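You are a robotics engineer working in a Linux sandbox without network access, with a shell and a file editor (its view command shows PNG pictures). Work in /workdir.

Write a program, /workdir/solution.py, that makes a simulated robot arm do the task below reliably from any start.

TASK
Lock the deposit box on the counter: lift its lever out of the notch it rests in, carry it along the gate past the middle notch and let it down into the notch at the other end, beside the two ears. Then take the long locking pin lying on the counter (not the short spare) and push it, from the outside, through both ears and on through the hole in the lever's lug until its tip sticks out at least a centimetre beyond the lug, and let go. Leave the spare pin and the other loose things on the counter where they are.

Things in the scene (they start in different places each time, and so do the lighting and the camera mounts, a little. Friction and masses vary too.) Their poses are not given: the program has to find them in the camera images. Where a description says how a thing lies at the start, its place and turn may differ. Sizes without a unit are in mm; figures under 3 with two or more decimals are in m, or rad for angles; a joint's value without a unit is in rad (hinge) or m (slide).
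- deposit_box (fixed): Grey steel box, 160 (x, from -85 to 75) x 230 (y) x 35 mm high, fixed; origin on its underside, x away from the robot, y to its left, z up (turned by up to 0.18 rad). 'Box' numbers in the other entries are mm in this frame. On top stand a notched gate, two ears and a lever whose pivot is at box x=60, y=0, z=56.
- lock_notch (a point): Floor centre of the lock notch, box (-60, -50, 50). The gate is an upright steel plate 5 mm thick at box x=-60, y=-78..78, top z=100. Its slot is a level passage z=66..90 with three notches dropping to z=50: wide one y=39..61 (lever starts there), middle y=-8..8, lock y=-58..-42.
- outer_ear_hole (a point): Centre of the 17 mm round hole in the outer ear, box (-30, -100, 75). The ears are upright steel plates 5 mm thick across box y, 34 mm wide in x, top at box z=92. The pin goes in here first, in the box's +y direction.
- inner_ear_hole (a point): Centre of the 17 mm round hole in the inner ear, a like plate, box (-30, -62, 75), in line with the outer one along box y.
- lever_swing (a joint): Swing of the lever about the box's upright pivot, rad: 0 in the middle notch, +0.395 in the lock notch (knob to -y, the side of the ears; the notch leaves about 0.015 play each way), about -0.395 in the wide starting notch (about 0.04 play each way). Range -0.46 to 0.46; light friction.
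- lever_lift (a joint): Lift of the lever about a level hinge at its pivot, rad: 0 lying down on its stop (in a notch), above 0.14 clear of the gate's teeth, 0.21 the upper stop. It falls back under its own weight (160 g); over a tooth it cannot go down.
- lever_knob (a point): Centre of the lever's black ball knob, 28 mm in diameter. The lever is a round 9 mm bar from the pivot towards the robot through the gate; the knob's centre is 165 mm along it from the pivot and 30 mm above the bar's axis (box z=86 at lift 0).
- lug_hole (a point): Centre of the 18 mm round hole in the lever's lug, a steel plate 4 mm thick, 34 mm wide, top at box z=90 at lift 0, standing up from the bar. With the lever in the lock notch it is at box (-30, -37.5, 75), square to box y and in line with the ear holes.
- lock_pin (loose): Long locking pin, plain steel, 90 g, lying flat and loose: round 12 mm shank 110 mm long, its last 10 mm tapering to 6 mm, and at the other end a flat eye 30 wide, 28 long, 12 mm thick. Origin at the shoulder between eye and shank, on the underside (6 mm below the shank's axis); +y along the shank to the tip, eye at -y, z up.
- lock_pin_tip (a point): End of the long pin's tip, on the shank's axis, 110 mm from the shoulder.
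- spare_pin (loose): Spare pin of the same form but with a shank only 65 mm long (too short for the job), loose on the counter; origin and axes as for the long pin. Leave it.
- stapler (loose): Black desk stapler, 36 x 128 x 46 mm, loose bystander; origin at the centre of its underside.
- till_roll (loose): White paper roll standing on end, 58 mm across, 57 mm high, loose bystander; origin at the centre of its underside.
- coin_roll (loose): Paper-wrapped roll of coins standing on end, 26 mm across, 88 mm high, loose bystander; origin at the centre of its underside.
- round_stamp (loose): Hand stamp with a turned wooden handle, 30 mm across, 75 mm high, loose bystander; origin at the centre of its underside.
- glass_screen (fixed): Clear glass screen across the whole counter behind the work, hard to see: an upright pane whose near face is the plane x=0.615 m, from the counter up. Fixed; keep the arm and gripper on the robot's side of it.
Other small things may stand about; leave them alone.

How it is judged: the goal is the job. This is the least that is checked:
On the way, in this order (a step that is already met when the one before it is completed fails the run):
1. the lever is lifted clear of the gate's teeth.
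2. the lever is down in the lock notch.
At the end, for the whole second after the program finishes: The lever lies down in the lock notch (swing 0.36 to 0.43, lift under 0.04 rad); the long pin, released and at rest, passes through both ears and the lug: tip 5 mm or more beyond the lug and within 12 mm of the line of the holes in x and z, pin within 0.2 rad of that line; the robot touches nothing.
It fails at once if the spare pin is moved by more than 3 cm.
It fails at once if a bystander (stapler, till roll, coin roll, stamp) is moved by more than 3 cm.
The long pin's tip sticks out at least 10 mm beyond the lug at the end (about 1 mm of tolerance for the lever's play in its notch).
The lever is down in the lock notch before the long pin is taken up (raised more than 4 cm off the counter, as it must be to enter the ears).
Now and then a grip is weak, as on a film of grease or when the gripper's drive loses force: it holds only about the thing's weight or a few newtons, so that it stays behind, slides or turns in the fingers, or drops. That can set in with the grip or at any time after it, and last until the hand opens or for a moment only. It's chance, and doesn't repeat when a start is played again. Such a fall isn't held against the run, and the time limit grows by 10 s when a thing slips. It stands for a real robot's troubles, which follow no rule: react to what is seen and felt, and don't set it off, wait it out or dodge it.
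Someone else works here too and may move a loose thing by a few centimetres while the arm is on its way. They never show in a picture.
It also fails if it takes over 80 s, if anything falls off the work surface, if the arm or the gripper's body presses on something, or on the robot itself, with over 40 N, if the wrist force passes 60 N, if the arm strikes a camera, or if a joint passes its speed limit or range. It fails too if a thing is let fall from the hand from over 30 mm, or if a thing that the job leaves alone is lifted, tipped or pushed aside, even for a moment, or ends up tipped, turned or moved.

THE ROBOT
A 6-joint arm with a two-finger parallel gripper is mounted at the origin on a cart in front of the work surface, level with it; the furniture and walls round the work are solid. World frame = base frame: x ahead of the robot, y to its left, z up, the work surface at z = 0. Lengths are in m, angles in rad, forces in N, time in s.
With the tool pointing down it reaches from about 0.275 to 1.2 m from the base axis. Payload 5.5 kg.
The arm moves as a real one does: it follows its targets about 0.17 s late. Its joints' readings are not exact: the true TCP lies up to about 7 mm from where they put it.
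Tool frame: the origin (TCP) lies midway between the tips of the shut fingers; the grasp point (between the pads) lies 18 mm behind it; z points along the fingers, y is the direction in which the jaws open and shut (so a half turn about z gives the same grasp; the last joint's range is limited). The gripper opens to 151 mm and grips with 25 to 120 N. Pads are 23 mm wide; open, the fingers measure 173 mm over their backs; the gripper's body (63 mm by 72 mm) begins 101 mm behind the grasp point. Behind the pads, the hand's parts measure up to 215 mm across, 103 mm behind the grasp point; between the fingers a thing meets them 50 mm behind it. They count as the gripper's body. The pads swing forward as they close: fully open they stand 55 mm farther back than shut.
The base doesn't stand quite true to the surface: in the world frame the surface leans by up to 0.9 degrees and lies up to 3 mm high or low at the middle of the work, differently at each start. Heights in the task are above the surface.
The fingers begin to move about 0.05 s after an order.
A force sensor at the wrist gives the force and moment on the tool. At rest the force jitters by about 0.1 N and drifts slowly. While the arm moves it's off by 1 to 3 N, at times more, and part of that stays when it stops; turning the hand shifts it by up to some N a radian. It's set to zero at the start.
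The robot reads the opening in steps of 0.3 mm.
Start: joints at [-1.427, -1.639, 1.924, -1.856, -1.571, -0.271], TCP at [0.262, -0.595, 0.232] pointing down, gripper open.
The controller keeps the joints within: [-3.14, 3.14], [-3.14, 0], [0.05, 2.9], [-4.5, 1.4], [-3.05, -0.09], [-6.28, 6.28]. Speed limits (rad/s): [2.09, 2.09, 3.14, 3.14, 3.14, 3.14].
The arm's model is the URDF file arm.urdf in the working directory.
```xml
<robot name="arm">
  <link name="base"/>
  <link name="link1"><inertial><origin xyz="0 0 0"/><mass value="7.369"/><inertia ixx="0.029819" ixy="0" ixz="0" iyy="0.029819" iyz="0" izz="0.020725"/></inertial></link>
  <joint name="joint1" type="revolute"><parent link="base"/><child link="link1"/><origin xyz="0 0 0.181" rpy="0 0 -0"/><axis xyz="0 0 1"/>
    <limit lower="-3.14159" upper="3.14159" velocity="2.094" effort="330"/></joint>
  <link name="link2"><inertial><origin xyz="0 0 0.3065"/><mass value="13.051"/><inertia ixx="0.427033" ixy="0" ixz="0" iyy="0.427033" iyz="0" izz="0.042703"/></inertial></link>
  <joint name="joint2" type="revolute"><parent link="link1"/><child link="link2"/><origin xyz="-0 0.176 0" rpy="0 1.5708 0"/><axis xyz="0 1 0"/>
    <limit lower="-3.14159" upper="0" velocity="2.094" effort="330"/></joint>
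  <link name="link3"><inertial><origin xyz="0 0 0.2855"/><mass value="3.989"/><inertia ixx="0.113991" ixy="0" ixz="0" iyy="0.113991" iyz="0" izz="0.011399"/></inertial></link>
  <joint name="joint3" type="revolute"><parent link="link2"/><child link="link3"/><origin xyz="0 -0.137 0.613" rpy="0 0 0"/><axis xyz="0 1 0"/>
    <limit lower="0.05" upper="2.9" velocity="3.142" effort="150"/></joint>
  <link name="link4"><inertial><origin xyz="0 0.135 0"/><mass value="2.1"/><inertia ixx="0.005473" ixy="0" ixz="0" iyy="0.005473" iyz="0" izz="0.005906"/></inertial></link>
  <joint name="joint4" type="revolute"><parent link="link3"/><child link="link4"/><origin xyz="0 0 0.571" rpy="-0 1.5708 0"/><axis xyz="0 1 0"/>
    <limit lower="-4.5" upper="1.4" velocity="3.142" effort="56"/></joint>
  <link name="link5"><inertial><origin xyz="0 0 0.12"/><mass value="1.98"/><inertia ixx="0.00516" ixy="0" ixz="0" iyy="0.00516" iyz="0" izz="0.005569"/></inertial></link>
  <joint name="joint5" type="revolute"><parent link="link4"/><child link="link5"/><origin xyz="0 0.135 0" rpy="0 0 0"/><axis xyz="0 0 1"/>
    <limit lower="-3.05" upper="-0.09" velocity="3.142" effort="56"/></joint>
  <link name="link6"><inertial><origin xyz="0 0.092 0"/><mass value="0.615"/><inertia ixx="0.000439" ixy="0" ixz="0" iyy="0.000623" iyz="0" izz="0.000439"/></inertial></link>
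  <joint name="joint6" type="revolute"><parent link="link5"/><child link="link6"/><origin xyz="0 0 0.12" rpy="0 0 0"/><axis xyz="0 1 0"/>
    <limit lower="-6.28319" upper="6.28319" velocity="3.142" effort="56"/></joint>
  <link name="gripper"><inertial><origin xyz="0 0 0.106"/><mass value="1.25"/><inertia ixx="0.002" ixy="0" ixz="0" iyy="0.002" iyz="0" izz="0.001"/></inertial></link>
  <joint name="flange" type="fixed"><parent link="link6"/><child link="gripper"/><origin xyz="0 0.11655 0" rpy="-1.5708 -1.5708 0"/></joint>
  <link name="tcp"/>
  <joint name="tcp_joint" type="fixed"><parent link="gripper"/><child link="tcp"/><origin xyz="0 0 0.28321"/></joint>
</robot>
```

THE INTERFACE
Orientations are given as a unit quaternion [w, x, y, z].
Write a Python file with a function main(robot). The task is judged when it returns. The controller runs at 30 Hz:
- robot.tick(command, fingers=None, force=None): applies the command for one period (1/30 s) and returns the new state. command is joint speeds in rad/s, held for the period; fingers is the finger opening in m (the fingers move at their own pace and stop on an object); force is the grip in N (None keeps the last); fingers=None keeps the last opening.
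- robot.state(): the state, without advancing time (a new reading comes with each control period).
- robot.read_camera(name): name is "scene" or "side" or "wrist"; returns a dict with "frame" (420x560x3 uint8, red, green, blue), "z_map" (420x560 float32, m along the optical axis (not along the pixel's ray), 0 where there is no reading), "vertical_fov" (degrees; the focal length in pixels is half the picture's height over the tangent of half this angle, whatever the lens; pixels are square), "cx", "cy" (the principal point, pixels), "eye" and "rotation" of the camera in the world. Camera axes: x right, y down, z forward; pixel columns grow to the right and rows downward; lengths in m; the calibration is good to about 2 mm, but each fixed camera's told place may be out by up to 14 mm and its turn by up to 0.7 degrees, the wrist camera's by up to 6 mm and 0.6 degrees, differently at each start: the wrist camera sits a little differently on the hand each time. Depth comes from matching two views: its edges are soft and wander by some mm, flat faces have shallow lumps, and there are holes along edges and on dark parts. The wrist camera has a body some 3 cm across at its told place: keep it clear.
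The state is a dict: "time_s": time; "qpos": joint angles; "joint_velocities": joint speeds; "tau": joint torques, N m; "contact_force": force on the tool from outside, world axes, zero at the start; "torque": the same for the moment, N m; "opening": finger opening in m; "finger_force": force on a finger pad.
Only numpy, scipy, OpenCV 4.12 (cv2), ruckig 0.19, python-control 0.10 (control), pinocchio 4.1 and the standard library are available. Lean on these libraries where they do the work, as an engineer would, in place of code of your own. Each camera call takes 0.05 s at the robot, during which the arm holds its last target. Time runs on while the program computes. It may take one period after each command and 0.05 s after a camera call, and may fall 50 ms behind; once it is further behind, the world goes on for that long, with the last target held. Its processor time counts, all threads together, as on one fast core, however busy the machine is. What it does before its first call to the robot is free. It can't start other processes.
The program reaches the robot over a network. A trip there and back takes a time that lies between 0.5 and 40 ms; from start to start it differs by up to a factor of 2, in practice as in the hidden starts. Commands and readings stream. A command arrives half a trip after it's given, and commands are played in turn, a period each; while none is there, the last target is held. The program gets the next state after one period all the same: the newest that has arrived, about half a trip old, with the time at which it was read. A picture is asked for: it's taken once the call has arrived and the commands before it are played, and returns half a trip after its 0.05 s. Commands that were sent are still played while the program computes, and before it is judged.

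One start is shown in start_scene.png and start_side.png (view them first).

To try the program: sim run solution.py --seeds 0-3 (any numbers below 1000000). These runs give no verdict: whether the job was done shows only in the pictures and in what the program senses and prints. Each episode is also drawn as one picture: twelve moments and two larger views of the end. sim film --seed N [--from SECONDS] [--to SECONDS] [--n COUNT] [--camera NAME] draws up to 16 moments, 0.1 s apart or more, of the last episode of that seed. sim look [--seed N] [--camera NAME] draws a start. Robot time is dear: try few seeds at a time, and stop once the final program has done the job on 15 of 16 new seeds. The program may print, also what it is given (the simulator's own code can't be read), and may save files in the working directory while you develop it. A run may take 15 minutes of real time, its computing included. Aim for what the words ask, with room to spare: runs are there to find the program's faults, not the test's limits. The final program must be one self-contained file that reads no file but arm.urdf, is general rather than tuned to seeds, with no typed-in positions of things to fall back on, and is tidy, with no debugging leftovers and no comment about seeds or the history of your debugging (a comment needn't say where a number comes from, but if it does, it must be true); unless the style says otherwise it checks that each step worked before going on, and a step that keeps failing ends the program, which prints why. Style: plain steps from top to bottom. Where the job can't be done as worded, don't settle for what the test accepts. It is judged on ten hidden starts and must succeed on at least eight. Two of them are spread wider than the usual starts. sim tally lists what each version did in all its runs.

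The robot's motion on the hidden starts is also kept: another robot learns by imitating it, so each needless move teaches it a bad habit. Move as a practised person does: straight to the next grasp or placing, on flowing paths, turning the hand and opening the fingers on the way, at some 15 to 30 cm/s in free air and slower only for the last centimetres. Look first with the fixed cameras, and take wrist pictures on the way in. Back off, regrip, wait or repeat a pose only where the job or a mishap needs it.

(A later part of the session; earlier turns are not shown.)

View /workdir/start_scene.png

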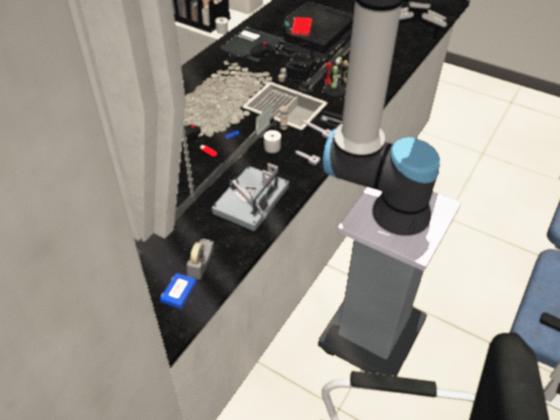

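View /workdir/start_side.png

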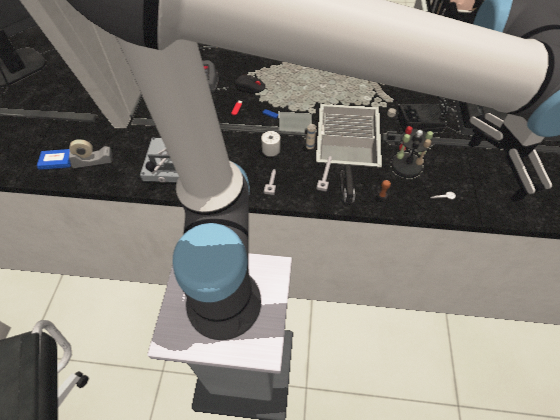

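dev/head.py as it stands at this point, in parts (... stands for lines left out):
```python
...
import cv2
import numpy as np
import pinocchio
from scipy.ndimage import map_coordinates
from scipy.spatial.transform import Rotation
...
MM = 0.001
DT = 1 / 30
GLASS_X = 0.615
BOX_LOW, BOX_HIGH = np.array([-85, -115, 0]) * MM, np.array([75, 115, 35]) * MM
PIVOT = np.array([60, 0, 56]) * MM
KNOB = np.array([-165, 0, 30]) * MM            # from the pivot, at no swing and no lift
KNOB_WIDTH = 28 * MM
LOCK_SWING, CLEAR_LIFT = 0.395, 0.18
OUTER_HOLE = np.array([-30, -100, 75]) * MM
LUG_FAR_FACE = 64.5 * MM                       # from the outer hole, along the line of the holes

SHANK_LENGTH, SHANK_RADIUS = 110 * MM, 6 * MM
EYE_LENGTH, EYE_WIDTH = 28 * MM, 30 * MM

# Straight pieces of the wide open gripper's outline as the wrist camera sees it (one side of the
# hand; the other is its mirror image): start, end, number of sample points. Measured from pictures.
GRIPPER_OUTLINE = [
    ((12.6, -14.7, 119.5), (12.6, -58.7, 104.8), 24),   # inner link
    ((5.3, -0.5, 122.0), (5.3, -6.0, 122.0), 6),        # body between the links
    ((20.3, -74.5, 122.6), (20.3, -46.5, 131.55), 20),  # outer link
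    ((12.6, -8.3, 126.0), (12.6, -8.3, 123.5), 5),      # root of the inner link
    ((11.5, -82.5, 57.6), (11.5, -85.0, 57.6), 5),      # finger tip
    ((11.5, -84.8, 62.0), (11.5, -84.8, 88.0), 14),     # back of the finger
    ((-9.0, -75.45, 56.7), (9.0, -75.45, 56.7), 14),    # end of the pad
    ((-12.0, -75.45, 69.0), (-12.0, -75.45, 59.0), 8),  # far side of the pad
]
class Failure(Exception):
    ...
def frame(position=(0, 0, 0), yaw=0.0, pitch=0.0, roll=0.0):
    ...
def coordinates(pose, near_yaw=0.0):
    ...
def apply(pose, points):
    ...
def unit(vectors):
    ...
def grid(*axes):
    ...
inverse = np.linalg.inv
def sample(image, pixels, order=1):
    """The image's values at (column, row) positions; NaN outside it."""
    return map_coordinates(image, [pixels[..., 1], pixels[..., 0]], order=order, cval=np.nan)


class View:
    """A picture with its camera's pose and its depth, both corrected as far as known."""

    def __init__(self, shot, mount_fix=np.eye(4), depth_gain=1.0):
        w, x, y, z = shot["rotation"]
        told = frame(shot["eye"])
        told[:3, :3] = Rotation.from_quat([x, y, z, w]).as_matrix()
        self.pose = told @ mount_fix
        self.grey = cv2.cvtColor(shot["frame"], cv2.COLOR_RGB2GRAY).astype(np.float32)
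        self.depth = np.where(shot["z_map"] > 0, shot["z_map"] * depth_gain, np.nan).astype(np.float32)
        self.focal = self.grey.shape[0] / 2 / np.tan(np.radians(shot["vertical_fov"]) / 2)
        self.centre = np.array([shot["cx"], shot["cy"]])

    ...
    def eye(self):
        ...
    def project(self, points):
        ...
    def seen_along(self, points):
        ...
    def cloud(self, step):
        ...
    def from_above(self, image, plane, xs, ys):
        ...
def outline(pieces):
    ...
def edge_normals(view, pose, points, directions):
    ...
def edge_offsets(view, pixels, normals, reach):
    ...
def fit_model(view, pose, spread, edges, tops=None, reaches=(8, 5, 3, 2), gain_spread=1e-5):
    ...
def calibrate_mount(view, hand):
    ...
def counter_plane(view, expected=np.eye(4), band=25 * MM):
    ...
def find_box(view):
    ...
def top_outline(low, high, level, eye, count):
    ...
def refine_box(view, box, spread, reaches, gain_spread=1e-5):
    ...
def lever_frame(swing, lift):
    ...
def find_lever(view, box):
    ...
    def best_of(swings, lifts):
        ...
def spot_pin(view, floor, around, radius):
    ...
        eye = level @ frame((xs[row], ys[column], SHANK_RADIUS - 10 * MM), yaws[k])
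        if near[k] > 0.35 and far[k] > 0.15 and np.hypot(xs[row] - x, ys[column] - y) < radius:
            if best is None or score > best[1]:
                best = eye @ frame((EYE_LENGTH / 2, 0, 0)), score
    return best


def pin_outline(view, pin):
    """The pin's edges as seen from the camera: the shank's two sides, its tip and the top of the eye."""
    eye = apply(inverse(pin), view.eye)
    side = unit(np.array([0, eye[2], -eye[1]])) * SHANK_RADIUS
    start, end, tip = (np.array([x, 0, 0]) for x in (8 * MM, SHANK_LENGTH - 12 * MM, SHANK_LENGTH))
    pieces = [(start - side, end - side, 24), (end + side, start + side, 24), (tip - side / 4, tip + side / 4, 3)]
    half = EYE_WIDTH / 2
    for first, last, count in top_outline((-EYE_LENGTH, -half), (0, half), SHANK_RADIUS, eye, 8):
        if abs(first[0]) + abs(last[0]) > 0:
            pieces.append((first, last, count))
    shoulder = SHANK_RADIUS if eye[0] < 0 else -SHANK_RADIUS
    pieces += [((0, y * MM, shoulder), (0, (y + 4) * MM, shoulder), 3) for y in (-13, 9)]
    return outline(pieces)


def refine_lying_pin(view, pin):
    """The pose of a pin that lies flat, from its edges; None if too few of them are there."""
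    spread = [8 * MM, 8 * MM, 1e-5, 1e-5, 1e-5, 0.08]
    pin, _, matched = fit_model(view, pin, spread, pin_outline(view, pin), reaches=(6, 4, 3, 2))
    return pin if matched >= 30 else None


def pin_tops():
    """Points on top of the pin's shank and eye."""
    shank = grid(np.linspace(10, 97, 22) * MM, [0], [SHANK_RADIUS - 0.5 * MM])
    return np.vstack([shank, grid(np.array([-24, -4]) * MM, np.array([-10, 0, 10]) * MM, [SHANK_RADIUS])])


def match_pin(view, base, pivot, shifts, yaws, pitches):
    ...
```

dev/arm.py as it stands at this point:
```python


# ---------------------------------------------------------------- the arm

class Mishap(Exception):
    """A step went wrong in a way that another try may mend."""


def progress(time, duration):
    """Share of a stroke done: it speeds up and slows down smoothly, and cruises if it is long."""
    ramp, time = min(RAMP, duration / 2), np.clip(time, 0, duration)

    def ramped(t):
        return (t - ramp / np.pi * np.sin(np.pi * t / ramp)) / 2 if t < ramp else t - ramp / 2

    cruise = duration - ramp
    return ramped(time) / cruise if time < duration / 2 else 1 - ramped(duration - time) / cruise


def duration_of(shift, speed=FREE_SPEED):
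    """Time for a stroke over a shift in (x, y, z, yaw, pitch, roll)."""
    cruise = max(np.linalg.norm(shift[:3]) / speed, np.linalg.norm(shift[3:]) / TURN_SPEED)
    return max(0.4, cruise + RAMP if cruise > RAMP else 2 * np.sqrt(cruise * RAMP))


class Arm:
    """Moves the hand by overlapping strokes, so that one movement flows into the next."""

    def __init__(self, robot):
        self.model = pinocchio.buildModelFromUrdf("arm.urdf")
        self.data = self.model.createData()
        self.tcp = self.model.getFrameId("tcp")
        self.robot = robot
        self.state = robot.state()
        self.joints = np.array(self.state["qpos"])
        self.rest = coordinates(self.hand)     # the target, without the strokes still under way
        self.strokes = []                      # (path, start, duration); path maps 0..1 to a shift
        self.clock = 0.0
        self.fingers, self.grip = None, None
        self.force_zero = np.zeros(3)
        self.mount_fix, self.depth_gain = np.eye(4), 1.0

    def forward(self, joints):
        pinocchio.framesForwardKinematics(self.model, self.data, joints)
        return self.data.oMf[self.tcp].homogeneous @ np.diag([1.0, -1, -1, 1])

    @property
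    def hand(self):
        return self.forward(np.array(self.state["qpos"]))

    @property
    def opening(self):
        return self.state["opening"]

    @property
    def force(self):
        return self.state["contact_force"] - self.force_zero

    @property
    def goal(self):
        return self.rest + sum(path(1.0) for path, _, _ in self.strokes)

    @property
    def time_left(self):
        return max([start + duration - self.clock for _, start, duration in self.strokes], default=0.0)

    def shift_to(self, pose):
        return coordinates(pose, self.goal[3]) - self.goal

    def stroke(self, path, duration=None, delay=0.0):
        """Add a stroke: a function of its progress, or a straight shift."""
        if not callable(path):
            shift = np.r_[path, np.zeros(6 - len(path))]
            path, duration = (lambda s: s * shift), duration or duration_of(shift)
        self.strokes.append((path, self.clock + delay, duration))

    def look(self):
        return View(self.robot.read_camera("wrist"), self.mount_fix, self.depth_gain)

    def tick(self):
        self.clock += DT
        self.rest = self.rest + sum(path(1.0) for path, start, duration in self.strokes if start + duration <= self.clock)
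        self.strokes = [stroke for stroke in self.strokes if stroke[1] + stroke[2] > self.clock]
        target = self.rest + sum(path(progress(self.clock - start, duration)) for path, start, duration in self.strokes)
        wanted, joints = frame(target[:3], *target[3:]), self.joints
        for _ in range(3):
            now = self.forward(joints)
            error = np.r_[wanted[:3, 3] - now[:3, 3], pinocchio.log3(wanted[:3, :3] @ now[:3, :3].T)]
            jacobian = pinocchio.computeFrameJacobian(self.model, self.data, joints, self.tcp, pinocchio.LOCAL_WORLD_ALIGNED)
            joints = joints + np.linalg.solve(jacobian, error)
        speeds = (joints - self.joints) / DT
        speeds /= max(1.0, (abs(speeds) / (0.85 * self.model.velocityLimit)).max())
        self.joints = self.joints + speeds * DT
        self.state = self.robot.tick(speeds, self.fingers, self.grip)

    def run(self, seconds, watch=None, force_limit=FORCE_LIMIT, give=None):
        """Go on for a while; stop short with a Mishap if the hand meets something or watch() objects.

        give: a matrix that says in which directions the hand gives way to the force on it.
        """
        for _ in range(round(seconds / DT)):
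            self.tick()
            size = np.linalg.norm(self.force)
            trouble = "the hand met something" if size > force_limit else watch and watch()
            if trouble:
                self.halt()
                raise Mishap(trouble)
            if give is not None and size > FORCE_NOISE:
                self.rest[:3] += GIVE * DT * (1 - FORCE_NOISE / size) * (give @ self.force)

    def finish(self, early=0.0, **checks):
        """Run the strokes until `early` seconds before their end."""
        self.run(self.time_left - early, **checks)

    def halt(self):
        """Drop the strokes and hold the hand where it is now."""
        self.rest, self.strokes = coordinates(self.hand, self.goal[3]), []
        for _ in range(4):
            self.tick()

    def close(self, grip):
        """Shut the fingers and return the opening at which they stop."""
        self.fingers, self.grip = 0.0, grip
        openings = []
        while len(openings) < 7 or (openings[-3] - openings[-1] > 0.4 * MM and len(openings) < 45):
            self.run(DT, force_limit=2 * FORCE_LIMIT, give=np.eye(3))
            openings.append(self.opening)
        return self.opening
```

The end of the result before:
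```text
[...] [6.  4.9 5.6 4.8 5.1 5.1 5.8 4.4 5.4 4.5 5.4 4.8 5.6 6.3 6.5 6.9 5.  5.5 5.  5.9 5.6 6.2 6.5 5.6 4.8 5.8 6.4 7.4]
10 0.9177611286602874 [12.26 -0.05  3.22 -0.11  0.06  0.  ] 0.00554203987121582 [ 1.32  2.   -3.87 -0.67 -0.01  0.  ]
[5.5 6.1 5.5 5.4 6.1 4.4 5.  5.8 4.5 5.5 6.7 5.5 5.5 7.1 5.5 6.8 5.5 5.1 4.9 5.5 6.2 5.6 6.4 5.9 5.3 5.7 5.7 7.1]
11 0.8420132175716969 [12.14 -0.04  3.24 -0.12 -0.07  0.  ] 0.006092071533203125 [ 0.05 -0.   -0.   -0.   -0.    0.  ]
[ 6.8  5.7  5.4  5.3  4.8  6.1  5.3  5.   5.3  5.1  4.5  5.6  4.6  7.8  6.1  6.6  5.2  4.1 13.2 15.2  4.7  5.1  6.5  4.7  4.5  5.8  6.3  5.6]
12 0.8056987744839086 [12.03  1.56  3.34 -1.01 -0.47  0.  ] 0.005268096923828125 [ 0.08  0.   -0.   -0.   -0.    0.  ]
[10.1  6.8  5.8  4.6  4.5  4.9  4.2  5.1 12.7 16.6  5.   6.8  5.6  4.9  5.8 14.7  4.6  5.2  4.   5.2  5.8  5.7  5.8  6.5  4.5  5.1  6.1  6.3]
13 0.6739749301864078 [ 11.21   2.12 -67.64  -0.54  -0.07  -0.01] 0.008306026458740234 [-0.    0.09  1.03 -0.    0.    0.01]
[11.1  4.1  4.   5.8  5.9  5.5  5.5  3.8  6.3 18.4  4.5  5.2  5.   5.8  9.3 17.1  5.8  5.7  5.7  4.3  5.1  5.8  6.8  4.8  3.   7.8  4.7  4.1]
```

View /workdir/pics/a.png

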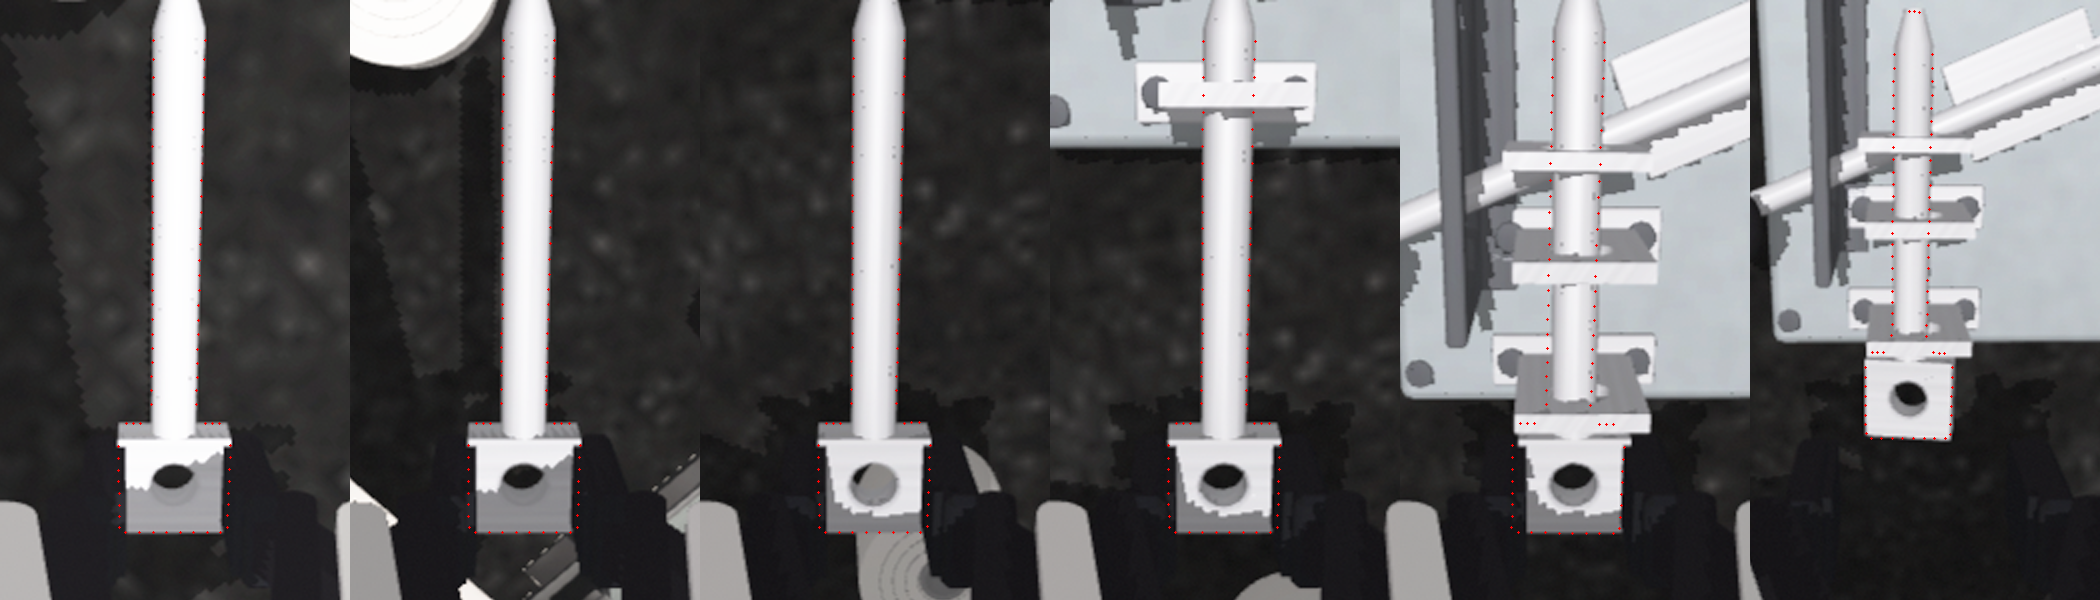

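```bash
cd /workdir/dev; python3 - <<'E'
s=open('head.py').read()
s=s[:s.index("def pin_tops():")]
s=s.replace('''def pin_outline(view, pin):
    """The pin's edges as seen from the camera: the shank's two sides, its tip and the top of the eye."""''','''def pin_outline(view, pin):
    """The pin's edges as the camera sees them: the shank's sides, its tip and the two ends of the eye."""''')
s=s.replace('''    half = EYE_WIDTH / 2
    for first, last, count in top_outline((-EYE_LENGTH, -half), (0, half), SHANK_RADIUS, eye, 8):
        if abs(first[0]) + abs(last[0]) > 0:
            pieces.append((first, last, count))
    shoulder = SHANK_RADIUS if eye[0] < 0 else -SHANK_RADIUS
''','''    back = SHANK_RADIUS if eye[0] > -EYE_LENGTH else -SHANK_RADIUS
    shoulder = SHANK_RADIUS if eye[0] < 0 else -SHANK_RADIUS
    pieces.append(((-EYE_LENGTH, 11 * MM, back), (-EYE_LENGTH, -11 * MM, back), 8))
''')
s=s.replace("EYE_LENGTH, EYE_WIDTH = 28 * MM, 30 * MM","EYE_LENGTH = 28 * MM").replace("matched >= 30","matched >= 25")
s+='''def pin_tops(count):
    """Points on top of the pin's shank and eye."""
    shank = grid(np.linspace(10, 97, count) * MM, [0], [SHANK_RADIUS - 0.5 * MM])
    return np.vstack([shank, grid(np.array([-24, -4]) * MM, np.array([-9, 0, 9]) * MM, [SHANK_RADIUS])])


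def match_pin(view, base, heights, yaws, pitches, slides, sideways):
    """The pose of a pin that need not lie flat; None if it isn't there.

    Every pose that is raised and turned from base and then slid along its own axis is tried against
    the depth: the pin's top must be there, and the space behind its eye and beside its shank empty.
    sideways: how far the pin may lie to the side of the best of these poses.
    """
    tops = pin_tops(11)
    empty = np.array([(x, y, 3) for x in (8, 30, 60) for y in (-13, 13)] + [(-35, -8, 6), (-35, 8, 6)]) * MM
    tries = grid(heights, yaws, pitches, slides)
    turns = Rotation.from_euler("ZY", tries[:, 1:3]).as_matrix()
    origins = turns[:, :, 0] * tries[:, 3:] + tries[:, :1] * [0, 0, 1]
    pixels, depth = view.project(apply(base, np.vstack([tops, empty]) @ turns.transpose(0, 2, 1) + origins[:, None]))
    agreement = 1 / (1 + ((sample(view.depth, pixels, 0) - depth) / (3 * MM)) ** 2)
    scores = (np.nan_to_num(agreement[:, :len(tops)], nan=0.3).mean(1)
              - 0.6 * np.nan_to_num(agreement[:, len(tops):]).mean(1))
    if scores.max() < 0.45:
        return None
    pin = base @ frame(origins[scores.argmax()], *tries[scores.argmax(), 1:3])
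    spread = [3 * MM, sideways, 3 * MM, 1e-5, 0.04, sideways / SHANK_LENGTH]
    return fit_model(view, pin, spread, pin_outline(view, pin), pin_tops(60), (5, 3, 2))[0]


def pin_in_hand(view):
    """The pin's pose in the hand's frame; None if the hand has lost it."""
    pin = match_pin(view, view.hand @ frame((0, 0, 4 * MM)), np.arange(-6, 4, 3) * MM, [0],
                    np.arange(-0.4, 1.9, 0.04), np.arange(0, 25, 3) * MM, 0.3 * MM)
    return None if pin is None else inverse(view.hand) @ pin


def hole_line(box):
    """A frame in the outer ear's hole whose x runs through the other holes."""
    return box @ frame(OUTER_HOLE, np.pi / 2)


def pin_in_ears(view, box):
    """The pose of a pin that rests in the outer ear or further in; None if there is none."""
    return match_pin(view, hole_line(box), [-2.5 * MM], np.arange(-0.32, 0.33, 0.04), np.arange(-0.6, 0.1, 0.04),
                     np.arange(4 * MM - SHANK_LENGTH, 0, 3 * MM), 2 * MM)


def tip_depth(pin, box):
    """How far the pin's tip lies beyond the middle of the outer ear."""
    return apply(inverse(hole_line(box)) @ pin, (SHANK_LENGTH, 0, 0))[0]
'''
s=s.replace('''    def __init__(self, shot, mount_fix=np.eye(4), depth_gain=1.0):
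''','''    def __init__(self, shot, mount_fix=np.eye(4), depth_gain=1.0, hand_in_camera=np.eye(4)):
''').replace('''        self.pose = told @ mount_fix
''','''        self.pose = told @ mount_fix
        self.hand = self.pose @ hand_in_camera
''')
open('head.py','w').write(s)
s=open('arm.py').read()
s=s.replace("self.mount_fix, self.depth_gain = np.eye(4), 1.0","self.mount_fix, self.depth_gain, self.hand_in_camera = np.eye(4), 1.0, np.eye(4)")
s=s.replace('''        return coordinates(pose, self.goal[3]) - self.goal
''','''        """The shift from the present goal to a pose, by the shorter turn that the last joint allows."""
        return coordinates(pose, np.clip(self.goal[3], -2.0, 2.0)) - self.goal
''')
s=s.replace('''self.mount_fix, self.depth_gain)

''','''self.mount_fix, self.depth_gain, self.hand_in_camera)

    def calibrate_camera(self):
        """Find where the wrist camera really sits. The hand must be still and wide open."""
        view = self.look()
        self.mount_fix = calibrate_mount(view, self.hand)
        self.hand_in_camera = inverse(view.pose @ self.mount_fix) @ self.hand

    def zero_force(self):
        self.force_zero = np.array(self.state["contact_force"])

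''')
s=s.replace('''    def close(self, grip):''','''    def open(self, width):
        self.fingers = width
        self.run(0.2, force_limit=np.inf)

    def close(self, grip):''').replace("force_limit=2 * FORCE_LIMIT, give","force_limit=np.inf, give")
s=s.replace('''        self.fingers, self.grip = 0.0, grip
''','''        self.zero_force()
        self.fingers, self.grip = 0.0, grip
''')
s+='''
    def grip_watch(self):
        """A watch that objects when the present grip weakens or the thing leaves the pads."""
        opening = self.opening

        def watch():
            if abs(self.opening - opening) > 3 * MM or self.state["finger_force"] < 0.4 * self.grip:
                return "the grip slipped"
        return watch
'''
open('arm.py','w').write(s)
E
cat > job.py <<'E'


# ---------------------------------------------------------------- the steps

def raised(pose, height):
    return frame((0, 0, height)) @ pose


def reach_ahead(place):
    """The largest x that the camera, a held pin, the fingers or the wrist reach at hand coordinates."""
    x, yaw = place[0], place[3]
    return x + max(0.125 * np.cos(yaw), 0.06)


def travel(arm, pose):
    """Start a move to a pose: first up if it lies higher, then over, bowed away from the glass if need be."""
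    shift, delay = arm.shift_to(pose), 0.0
    if shift[2] > 10 * MM:
        arm.stroke([0, 0, shift[2]])
        shift[2], delay = 0.0, 0.45 * arm.time_left
    limit = max(GLASS_X - 20 * MM, reach_ahead(arm.goal), reach_ahead(arm.goal + shift))
    bow = max(0, *[(reach_ahead(arm.goal + s * shift) - limit) / (4 * s * (1 - s)) for s in np.arange(0.1, 1, 0.1)])
    arm.stroke(lambda s: s * shift - 4 * s * (1 - s) * np.array([bow, 0, 0, 0, 0, 0]), duration_of(shift), delay)


def knob_grasp(box, swing, lift):
    """The hand's pose with the knob between its pads, set a little back to keep clear of the gate."""
    knob = apply(lever_frame(swing, lift), KNOB)
    return box @ frame(knob, swing) @ frame((-3 * MM, 0, -18 * MM))


def go_to_box(arm, box):
    """Swing over the counter to above the knob; find the long pin and the exact box on the way."""
    shift = arm.shift_to(raised(knob_grasp(box, -LOCK_SWING, 0), KNOB_HOVER))
    duration = duration_of(shift)
    arm.stroke(lambda s: s * shift + 4 * s * (1 - s) * np.array([0.07, 0, 0.03, 0, 0, 0]), duration)
    sightings = []
    for share_left in (0.62, 0.44):
        arm.finish(early=share_left * duration)
        view = arm.look()
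        sightings.append(spot_pin(view, counter_plane(view), view.eye + [0, 0.08, 0], 0.3))
        if sightings[-1] and sightings[-1][1] > WHOLE_PIN_SCORE:
            break
    arm.fingers = KNOB_OPENING
    arm.finish(early=0.75)
    view = arm.look()
    box, arm.depth_gain, matched = refine_box(view, box, [0.02, 0.02, 0.01, 0.02, 0.02, 0.06], (30, 20, 10, 5, 3, 2), 0.01)
    if matched < 40:
        raise Failure("the wrist camera does not show the box where the scene camera saw it")
    arm.stroke(arm.shift_to(raised(knob_grasp(box, -LOCK_SWING, 0), KNOB_HOVER)), 0.7)
    arm.finish(early=BLEND)
    sightings = [sighting for sighting in sightings if sighting]
    print('box', sh(hole_line(box)), round(arm.depth_gain, 4), matched, [round(float(s[1]), 2) for s in sightings])  #DEV
    return box, max(sightings, key=lambda sighting: sighting[1])[0] if sightings else None


def update_box(view, box):
    """The box's pose, corrected for what the arm's readings are out by in its present pose."""
    refined, _, matched = refine_box(view, box, [2 * MM] * 3 + [0.004] * 3, (6, 3, 2))
    print('box', sh(hole_line(refined)), matched)  #DEV
    return refined if matched >= 25 else box


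def grip_knob(arm, box, swing, lift):
    """Come down on the knob from above it and grip it."""
    arm.stroke(arm.shift_to(knob_grasp(box, swing, lift)), 1.3)
    arm.run(BLEND)
    view = arm.look()
    box = update_box(view, box)
    swing, lift = find_lever(view, box)
    arm.stroke(arm.shift_to(knob_grasp(box, swing, lift)), 0.4)
    arm.finish()
    if not 20 * MM < arm.close(KNOB_GRIP) < KNOB_WIDTH + 2 * MM:
        raise Mishap("the fingers missed the knob")
    return box, swing, lift


def carry_lever(arm, box, swing, lift):
    """Lift the lever, swing it along the gate and let it down into the lock notch."""
    def arc(start, end):
        def place(s):
            return coordinates(knob_grasp(box, *(np.array(start) + s * np.subtract(end, start))))
        return lambda s: place(s) - place(0)

    swing_time = 0.7 + 1.4 * abs(LOCK_SWING - swing)
    arm.stroke(arc((swing, lift), (swing, CLEAR_LIFT)), 0.7)
    arm.stroke(arc((swing, CLEAR_LIFT), (LOCK_SWING, CLEAR_LIFT)), swing_time, delay=0.4)
    arm.stroke(arc((LOCK_SWING, CLEAR_LIFT), (LOCK_SWING, 0.012)), 0.8, delay=swing_time + 0.2)
    arm.finish(early=-0.1, watch=arm.grip_watch(), give=np.eye(3))


def is_locked(swing, lift):
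    return swing > LOCK_SWING - 0.05 and lift < 0.04


def lock_lever(arm, box):
    swing, lift = -LOCK_SWING, 0.0
    for _ in range(TRIES):
        try:
            box, swing, lift = grip_knob(arm, box, swing, lift)
            carry_lever(arm, box, swing, lift)
        except Mishap as trouble:
            print("Lever:", trouble)
        arm.open(KNOB_OPENING)
        view = arm.look()
        box = update_box(view, box)
        swing, lift = find_lever(view, box)
        print('lever', round(swing, 3), round(lift, 3))  #DEV
        if is_locked(swing, lift):
            return box
        arm.zero_force()
        if np.linalg.norm(arm.shift_to(knob_grasp(box, swing, lift))[:2]) > 7 * MM:
            travel(arm, raised(knob_grasp(box, swing, 0), KNOB_HOVER))
            arm.finish(early=BLEND / 2)
    raise Failure("the lever would not go into the lock notch")


def sight_pin(arm, pin):
    """A fresh pose of the pin on the counter, which someone may have moved."""
    view = arm.look()
    sighting = spot_pin(view, counter_plane(view), apply(pin, (-EYE_LENGTH / 2, 0, 0)), 0.07)
    if sighting is None:
        arm.halt()
        raise Mishap("the pin is not where it was")
    refined = refine_lying_pin(view, sighting[0])
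    print('pin', round(float(sighting[1]), 2), None if refined is None else sh(refined))  #DEV
    return sighting[0] if refined is None else refined


def search_pin(arm, around):
    """Look down on the counter at a point, then to either side of it, until the long pin shows."""
    for aside in (0.0, -0.17, 0.17, -0.34):
        place = np.r_[np.clip(around[0], 0.38, 0.47), around[1] + aside, 0.2]
        travel(arm, frame(place, arm.goal[3]))
        arm.finish()
        view = arm.look()
        sighting = spot_pin(view, counter_plane(view), place, 0.3)
        if sighting and sighting[1] > PART_PIN_SCORE:
            return sighting[0]
    raise Failure("the long pin is not to be found")


def reach_pin(arm, pin):
    """Bring the open fingers down round the eye of the pin on the counter; returns where the pin lies."""
    arm.zero_force()
    if np.linalg.norm(arm.shift_to(pin @ PIN_GRASP)[[0, 1, 3]] * [1, 1, 0.06]) > 8 * MM:
        travel(arm, raised(pin @ PIN_GRASP, PIN_HOVER))
        arm.fingers = EYE_OPENING
        arm.finish(early=BLEND)
        arm.stroke([0, 0, -PIN_HOVER], 1.7)
        arm.run(0.3)
        pin = sight_pin(arm, pin)
        arm.stroke(arm.shift_to(pin @ PIN_GRASP), 0.6)
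        arm.finish(early=0.55)
    pin = sight_pin(arm, pin)
    shift = arm.shift_to(pin @ PIN_GRASP)
    if np.linalg.norm(shift[[0, 1, 3]] * [1, 1, 0.06]) > 4 * MM:
        arm.halt()
        arm.stroke(arm.shift_to(pin @ PIN_GRASP) * [1, 1, 0, 1, 1, 1])
        arm.finish(early=0.15)
        shift = arm.shift_to(pin @ PIN_GRASP)
    arm.stroke(shift, duration_of(shift, 0.1))
    arm.finish(early=-0.05)
    return pin


def grip_eye(arm):
    if not 22 * MM < arm.close(PIN_GRIP) < 33 * MM:
        raise Mishap("the fingers missed the pin's eye")
    return arm.grip_watch()


def check_hold(arm, view):
    """The pin's pose in the hand, provided that it still lies square and well within the pads."""
    held = pin_in_hand(view)
    print('held', None if held is None else sh(held))  #DEV
    if held is None or abs(coordinates(held)[4]) > 0.12 or apply(inverse(held), (0, 0, 0))[2] > 1 * MM:
        arm.halt()
        raise Mishap("the pin has moved in the fingers")
    return held


def hand_for(box, held, depth):
    """The hand's pose that puts the held pin on the line of the holes, its tip at a depth."""
    return hole_line(box) @ frame((depth - SHANK_LENGTH, 0, 0)) @ inverse(held)


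def carry_pin(arm, box, watch):
    """Lift the pin over what stands about and bring its tip before the outer ear."""
    held = inverse(PIN_GRASP)
    travel(arm, raised(hand_for(box, held, -STAND_OFF), CARRY_HOVER))
    arm.run(0.5, watch, force_limit=2 * FORCE_LIMIT)
    check_hold(arm, arm.look())
    if arm.time_left > BLEND + 0.9:
        arm.run((arm.time_left - BLEND) / 2 + 0.2, watch)
        check_hold(arm, arm.look())
    arm.finish(early=BLEND, watch=watch)
    arm.stroke([0, 0, -CARRY_HOVER], BLEND + 0.25)
    arm.finish(early=0.3, watch=watch)
    held = check_hold(arm, arm.look())
    arm.stroke(arm.shift_to(hand_for(box, held, -STAND_OFF)), 0.45)
    return held


def push_pin(arm, box, held, watch):
    """Push the pin home along the line of the holes, giving way sideways to what it touches."""
    axis = hole_line(box)[:3, 0]
    sideways = np.eye(3) - np.outer(axis, axis)
    arm.zero_force()
    if tip_depth(frame(arm.goal[:3], *arm.goal[3:]) @ held, box) < 0:
        arm.stroke(arm.shift_to(hand_for(box, held, 22 * MM)), 1.4)
        arm.finish(early=0.35, watch=watch, give=sideways)
        view = arm.look()
        held, box = check_hold(arm, view), update_box(view, box)
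        arm.stroke(arm.shift_to(hand_for(box, held, 22 * MM)), 0.4)
    arm.stroke(arm.shift_to(hand_for(box, held, HOME_DEPTH)), 1.7)
    arm.finish(early=-0.1, watch=watch, give=sideways)


def lock_with_pin(arm, box, pin):
    pin = reach_pin(arm, pin)
    watch = grip_eye(arm)
    try:
        held = carry_pin(arm, box, watch)
        push_pin(arm, box, held, watch)
    except Mishap as t:
        print(t)
        for i in range(3):
            h = pin_in_hand(arm.look()); print(None if h is None else sh(h), arm.opening, arm.state['finger_force']); arm.run(.3, force_limit=99)
        return
    arm.open(EYE_OPENING)
    arm.stroke([0, 0, 0.06])
    arm.finish(early=0.1)
    view = arm.look()
    pin = pin_in_ears(view, box)
    print('end', sh(inverse(hole_line(box)) @ pin), tip_depth(pin, box) - LUG_FAR_FACE, np.round(find_lever(view, box), 3))
    update_box(view, box)
    arm.finish()


def main(robot):
    arm = Arm(robot)
    try:
        box = find_box(View(robot.read_camera("scene")))
        arm.calibrate_camera()
        box, pin = go_to_box(arm, box)
        box = lock_lever(arm, box)
        lock_with_pin(arm, box, pin)
    except (Failure, Mishap) as reason:
        print("Stopped:", reason)
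def sh(T): return ' '.join('%.1f' % x for x in coordinates(T)*[1e3,1e3,1e3,57.3,57.3,57.3])  #DEV
E
cat >> consts.py <<'E'
BLEND=.55
TRIES=5
KNOB_HOVER,KNOB_OPENING,KNOB_GRIP=.075,.042,25
PIN_HOVER,EYE_OPENING,PIN_GRIP=.125,.044,40
CARRY_HOVER,STAND_OFF,HOME_DEPTH=.032,.025,.1
PIN_GRASP=frame((-.012,0,-.0045))
WHOLE_PIN_SCORE,PART_PIN_SCORE=3.2,1.9
E
cat head.py consts.py arm.py job.py logwrap.py > try1.py; cd ..; sim run dev/try1.py --seeds 1-6
```

```text
seed 1: ran (20.77 s, 0.06 s of it while the program computed)
  peaks (forces smoothed over 0.04 s; joint_speed as a share of its limit): {'wrist_N': 12.49, 'joint_speed': 0.63}
  printed:
    3.73 box 413.6 165.5 78.6 99.1 0.3 0.6 1.0033 88 [3.62]
    4.34 box 414.3 165.6 79.7 99.1 0.2 0.5 80
    8.59 box 413.7 164.0 79.3 99.1 0.3 0.4 74
    8.59 lever 0.384 0.0
    11.23 pin 3.93 504.6 -119.3 8.8 -151.9 -0.5 0.4
    12.18 pin 3.9 503.9 -118.1 9.0 -151.9 -0.5 0.4
    13.62 held 12.1 0.0 4.6 -0.0 0.1 0.0
    14.47 held 11.9 0.0 4.5 -0.0 -0.1 0.0
    15.44 held 12.0 0.0 4.3 -0.0 -0.2 0.0
    16.58 held 12.0 -0.0 4.4 0.0 0.1 0.0
    16.58 box 414.1 163.0 77.7 99.1 0.2 0.5 42
    19.35 end -12.2 -0.8 -3.2 1.7 0.3 -0.0 0.033218931657815476 [0.404 0.   ]
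    19.35 box 414.5 163.0 78.1 99.1 0.3 0.4 65
    19.45 r_1799220796472843385
seed 2: ran (20.12 s)
  peaks (forces smoothed over 0.04 s; joint_speed as a share of its limit): {'wrist_N': 13.2, 'joint_speed': 0.34}; upsets: ['lock_pin was moved 19 mm at 10.4 s']
  printed:
    3.77 box 462.2 153.5 80.2 81.5 -0.3 -0.4 1.0069 105 [3.93]
    4.38 box 462.2 152.7 80.9 81.4 -0.4 -0.6 81
    8.57 box 461.6 151.4 80.6 81.4 -0.4 -0.6 76
    8.57 lever 0.372 0.0
    10.88 pin 3.69 429.9 -256.5 6.5 -10.0 -0.3 -0.0
    11.82 pin 3.92 430.3 -255.0 6.4 -9.3 -0.3 0.0
    13.25 held 12.4 0.0 4.5 0.1 -0.1 -0.0
    14.03 held 12.3 0.1 4.5 0.1 -0.0 -0.0
    14.86 held 12.4 0.1 4.6 0.0 0.2 -0.0
    16.00 held 12.1 0.0 4.1 0.1 -0.4 -0.0
    16.00 box 461.4 150.1 78.7 81.4 -0.4 -0.6 41
    18.70 end -12.2 0.9 -3.3 -1.9 0.1 0.0 0.033237874948766205 [0.396 0.   ]
    18.70 box 462.0 150.4 79.5 81.4 -0.3 -0.6 66
    18.80 r_1799220794771271068
seed 3: ran (19.48 s)
  peaks (forces smoothed over 0.04 s; joint_speed as a share of its limit): {'wrist_N': 14.89, 'joint_speed': 0.51}; upsets: ['lock_pin was moved 25 mm at 2.2 s']
  printed:
    3.73 box 451.5 120.1 75.7 91.5 0.2 -1.2 1.008 94 [3.9]
    4.37 box 452.0 120.3 77.0 91.5 0.0 -1.2 83
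    8.66 box 451.5 119.1 76.4 91.5 0.1 -1.2 72
    8.66 lever 0.392 0.006
    9.98 pin 3.81 441.0 -1.4 5.9 -6.6 -1.2 -0.1
    10.94 pin 3.81 440.7 -0.5 5.8 -6.6 -1.2 -0.1
    12.43 held 12.4 -0.1 4.5 0.1 0.3 0.0
    13.27 held 12.3 -0.0 4.4 0.1 0.0 0.0
    14.16 held 12.3 0.0 4.4 0.1 0.0 0.0
    15.32 held 12.5 0.1 4.7 0.0 0.3 -0.0
    15.32 box 451.6 118.2 75.0 91.5 0.1 -1.2 40
    18.04 end -11.9 1.3 -3.2 0.6 0.0 -0.0 0.03360188959129935 [0.412 0.   ]
    18.04 box 452.0 118.3 75.7 91.5 0.2 -1.1 66
    18.14 r_1799220791694083197
seed 4: ran (20.94 s, 0.05 s of it while the program computed)
  peaks (forces smoothed over 0.04 s; joint_speed as a share of its limit): {'wrist_N': 13.51, 'joint_speed': 0.47}
  printed:
    3.89 box 433.5 163.0 80.7 81.2 0.4 0.2 1.0118 100 [1.85, 3.91]
    4.50 box 433.6 163.3 81.8 81.2 0.3 0.1 83
    8.72 box 433.2 161.8 81.6 81.1 0.4 0.0 72
    8.72 lever 0.404 0.0
    11.03 pin 3.93 541.2 49.3 11.1 -127.9 -0.4 0.3
    11.97 pin 3.93 541.0 49.7 11.6 -127.8 -0.3 0.3
    13.42 held 11.9 -0.1 4.3 -0.0 -0.1 0.0
    14.49 held 11.5 -0.0 1.5 0.0 4.7 0.0
    15.70 held 11.5 -0.0 1.5 0.0 4.7 0.0
    16.81 held 11.2 -0.0 1.3 0.0 4.4 0.0
    16.81 box 433.2 161.7 79.1 81.1 0.4 0.0 6
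    19.52 end -4.6 1.3 -3.5 1.6 0.7 -0.0 0.040820070405490294 [0.388 0.   ]
    19.52 box 433.5 160.3 79.9 81.1 0.4 0.1 68
    19.62 r_1799220798497796164
seed 5: ran (16.77 s)
  peaks (forces smoothed over 0.04 s; joint_speed as a share of its limit): {'wrist_N': 14.03, 'joint_speed': 0.35}
  printed:
    3.54 box 478.2 95.7 78.7 85.4 -0.3 -0.3 1.0089 98 [3.67]
    4.16 box 478.8 95.5 80.2 85.4 -0.5 -0.2 79
    8.43 box 478.4 94.1 79.8 85.4 -0.4 -0.2 71
    8.43 lever 0.392 0.0
    10.54 pin 3.93 372.0 -236.9 5.0 41.3 -0.1 0.0
    11.49 pin 3.93 372.1 -236.1 5.1 41.2 -0.1 0.0
    12.94 held 12.5 -0.0 4.3 -0.0 -0.1 -0.0
    14.31 the grip slipped
    14.39 12.3 -0.1 1.9 0.0 5.5 0.0 0.026879999999999998 46.24182164669037
    14.77 12.3 -0.0 1.9 0.0 5.5 0.0 0.026879999999999998 46.242329478263855
    15.14 12.2 -0.1 1.7 0.0 5.2 0.0 0.026879999999999998 46.242334842681885
    15.44 r_1799220824681682752
seed 6: ran (19.68 s, 0.05 s of it while the program computed)
  peaks (forces smoothed over 0.04 s; joint_speed as a share of its limit): {'wrist_N': 13.76, 'joint_speed': 0.35}
  printed:
    3.52 box 432.8 87.4 81.8 87.3 0.3 0.3 1.0072 103 [3.88]
    4.14 box 433.6 87.5 82.7 87.3 0.2 0.2 82
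    8.32 box 433.0 86.2 82.1 87.2 0.2 0.2 72
    8.32 lever 0.392 0.0
    10.51 pin 3.93 396.8 -272.9 12.3 7.0 0.7 -0.4
    11.46 pin 3.92 397.0 -272.1 12.3 7.0 0.7 -0.4
    12.92 held 12.7 0.0 4.5 0.1 0.1 0.0
    14.33 held 12.8 0.0 4.4 0.1 0.1 0.0
    15.48 held 12.5 0.0 4.2 0.1 -0.1 0.0
    15.48 box 433.0 85.3 81.1 87.2 0.2 0.2 39
    18.20 end -6.3 -1.7 -2.9 0.0 0.1 0.0 0.03923643416427132 [0.4 0. ]
    18.20 box 433.6 85.5 81.4 87.2 0.4 0.2 64
    18.35 r_1799220830364420626
seed 1 drawn, picture: /workdir/pics/film_42_1.png
seed 2 drawn, picture: /workdir/pics/film_42_2.png
seed 3 drawn, picture: /workdir/pics/film_42_3.png
seed 4 drawn, picture: /workdir/pics/film_42_4.png
seed 5 drawn, picture: /workdir/pics/film_42_5.png
seed 6 drawn, picture: /workdir/pics/film_42_6.png
6 run
```

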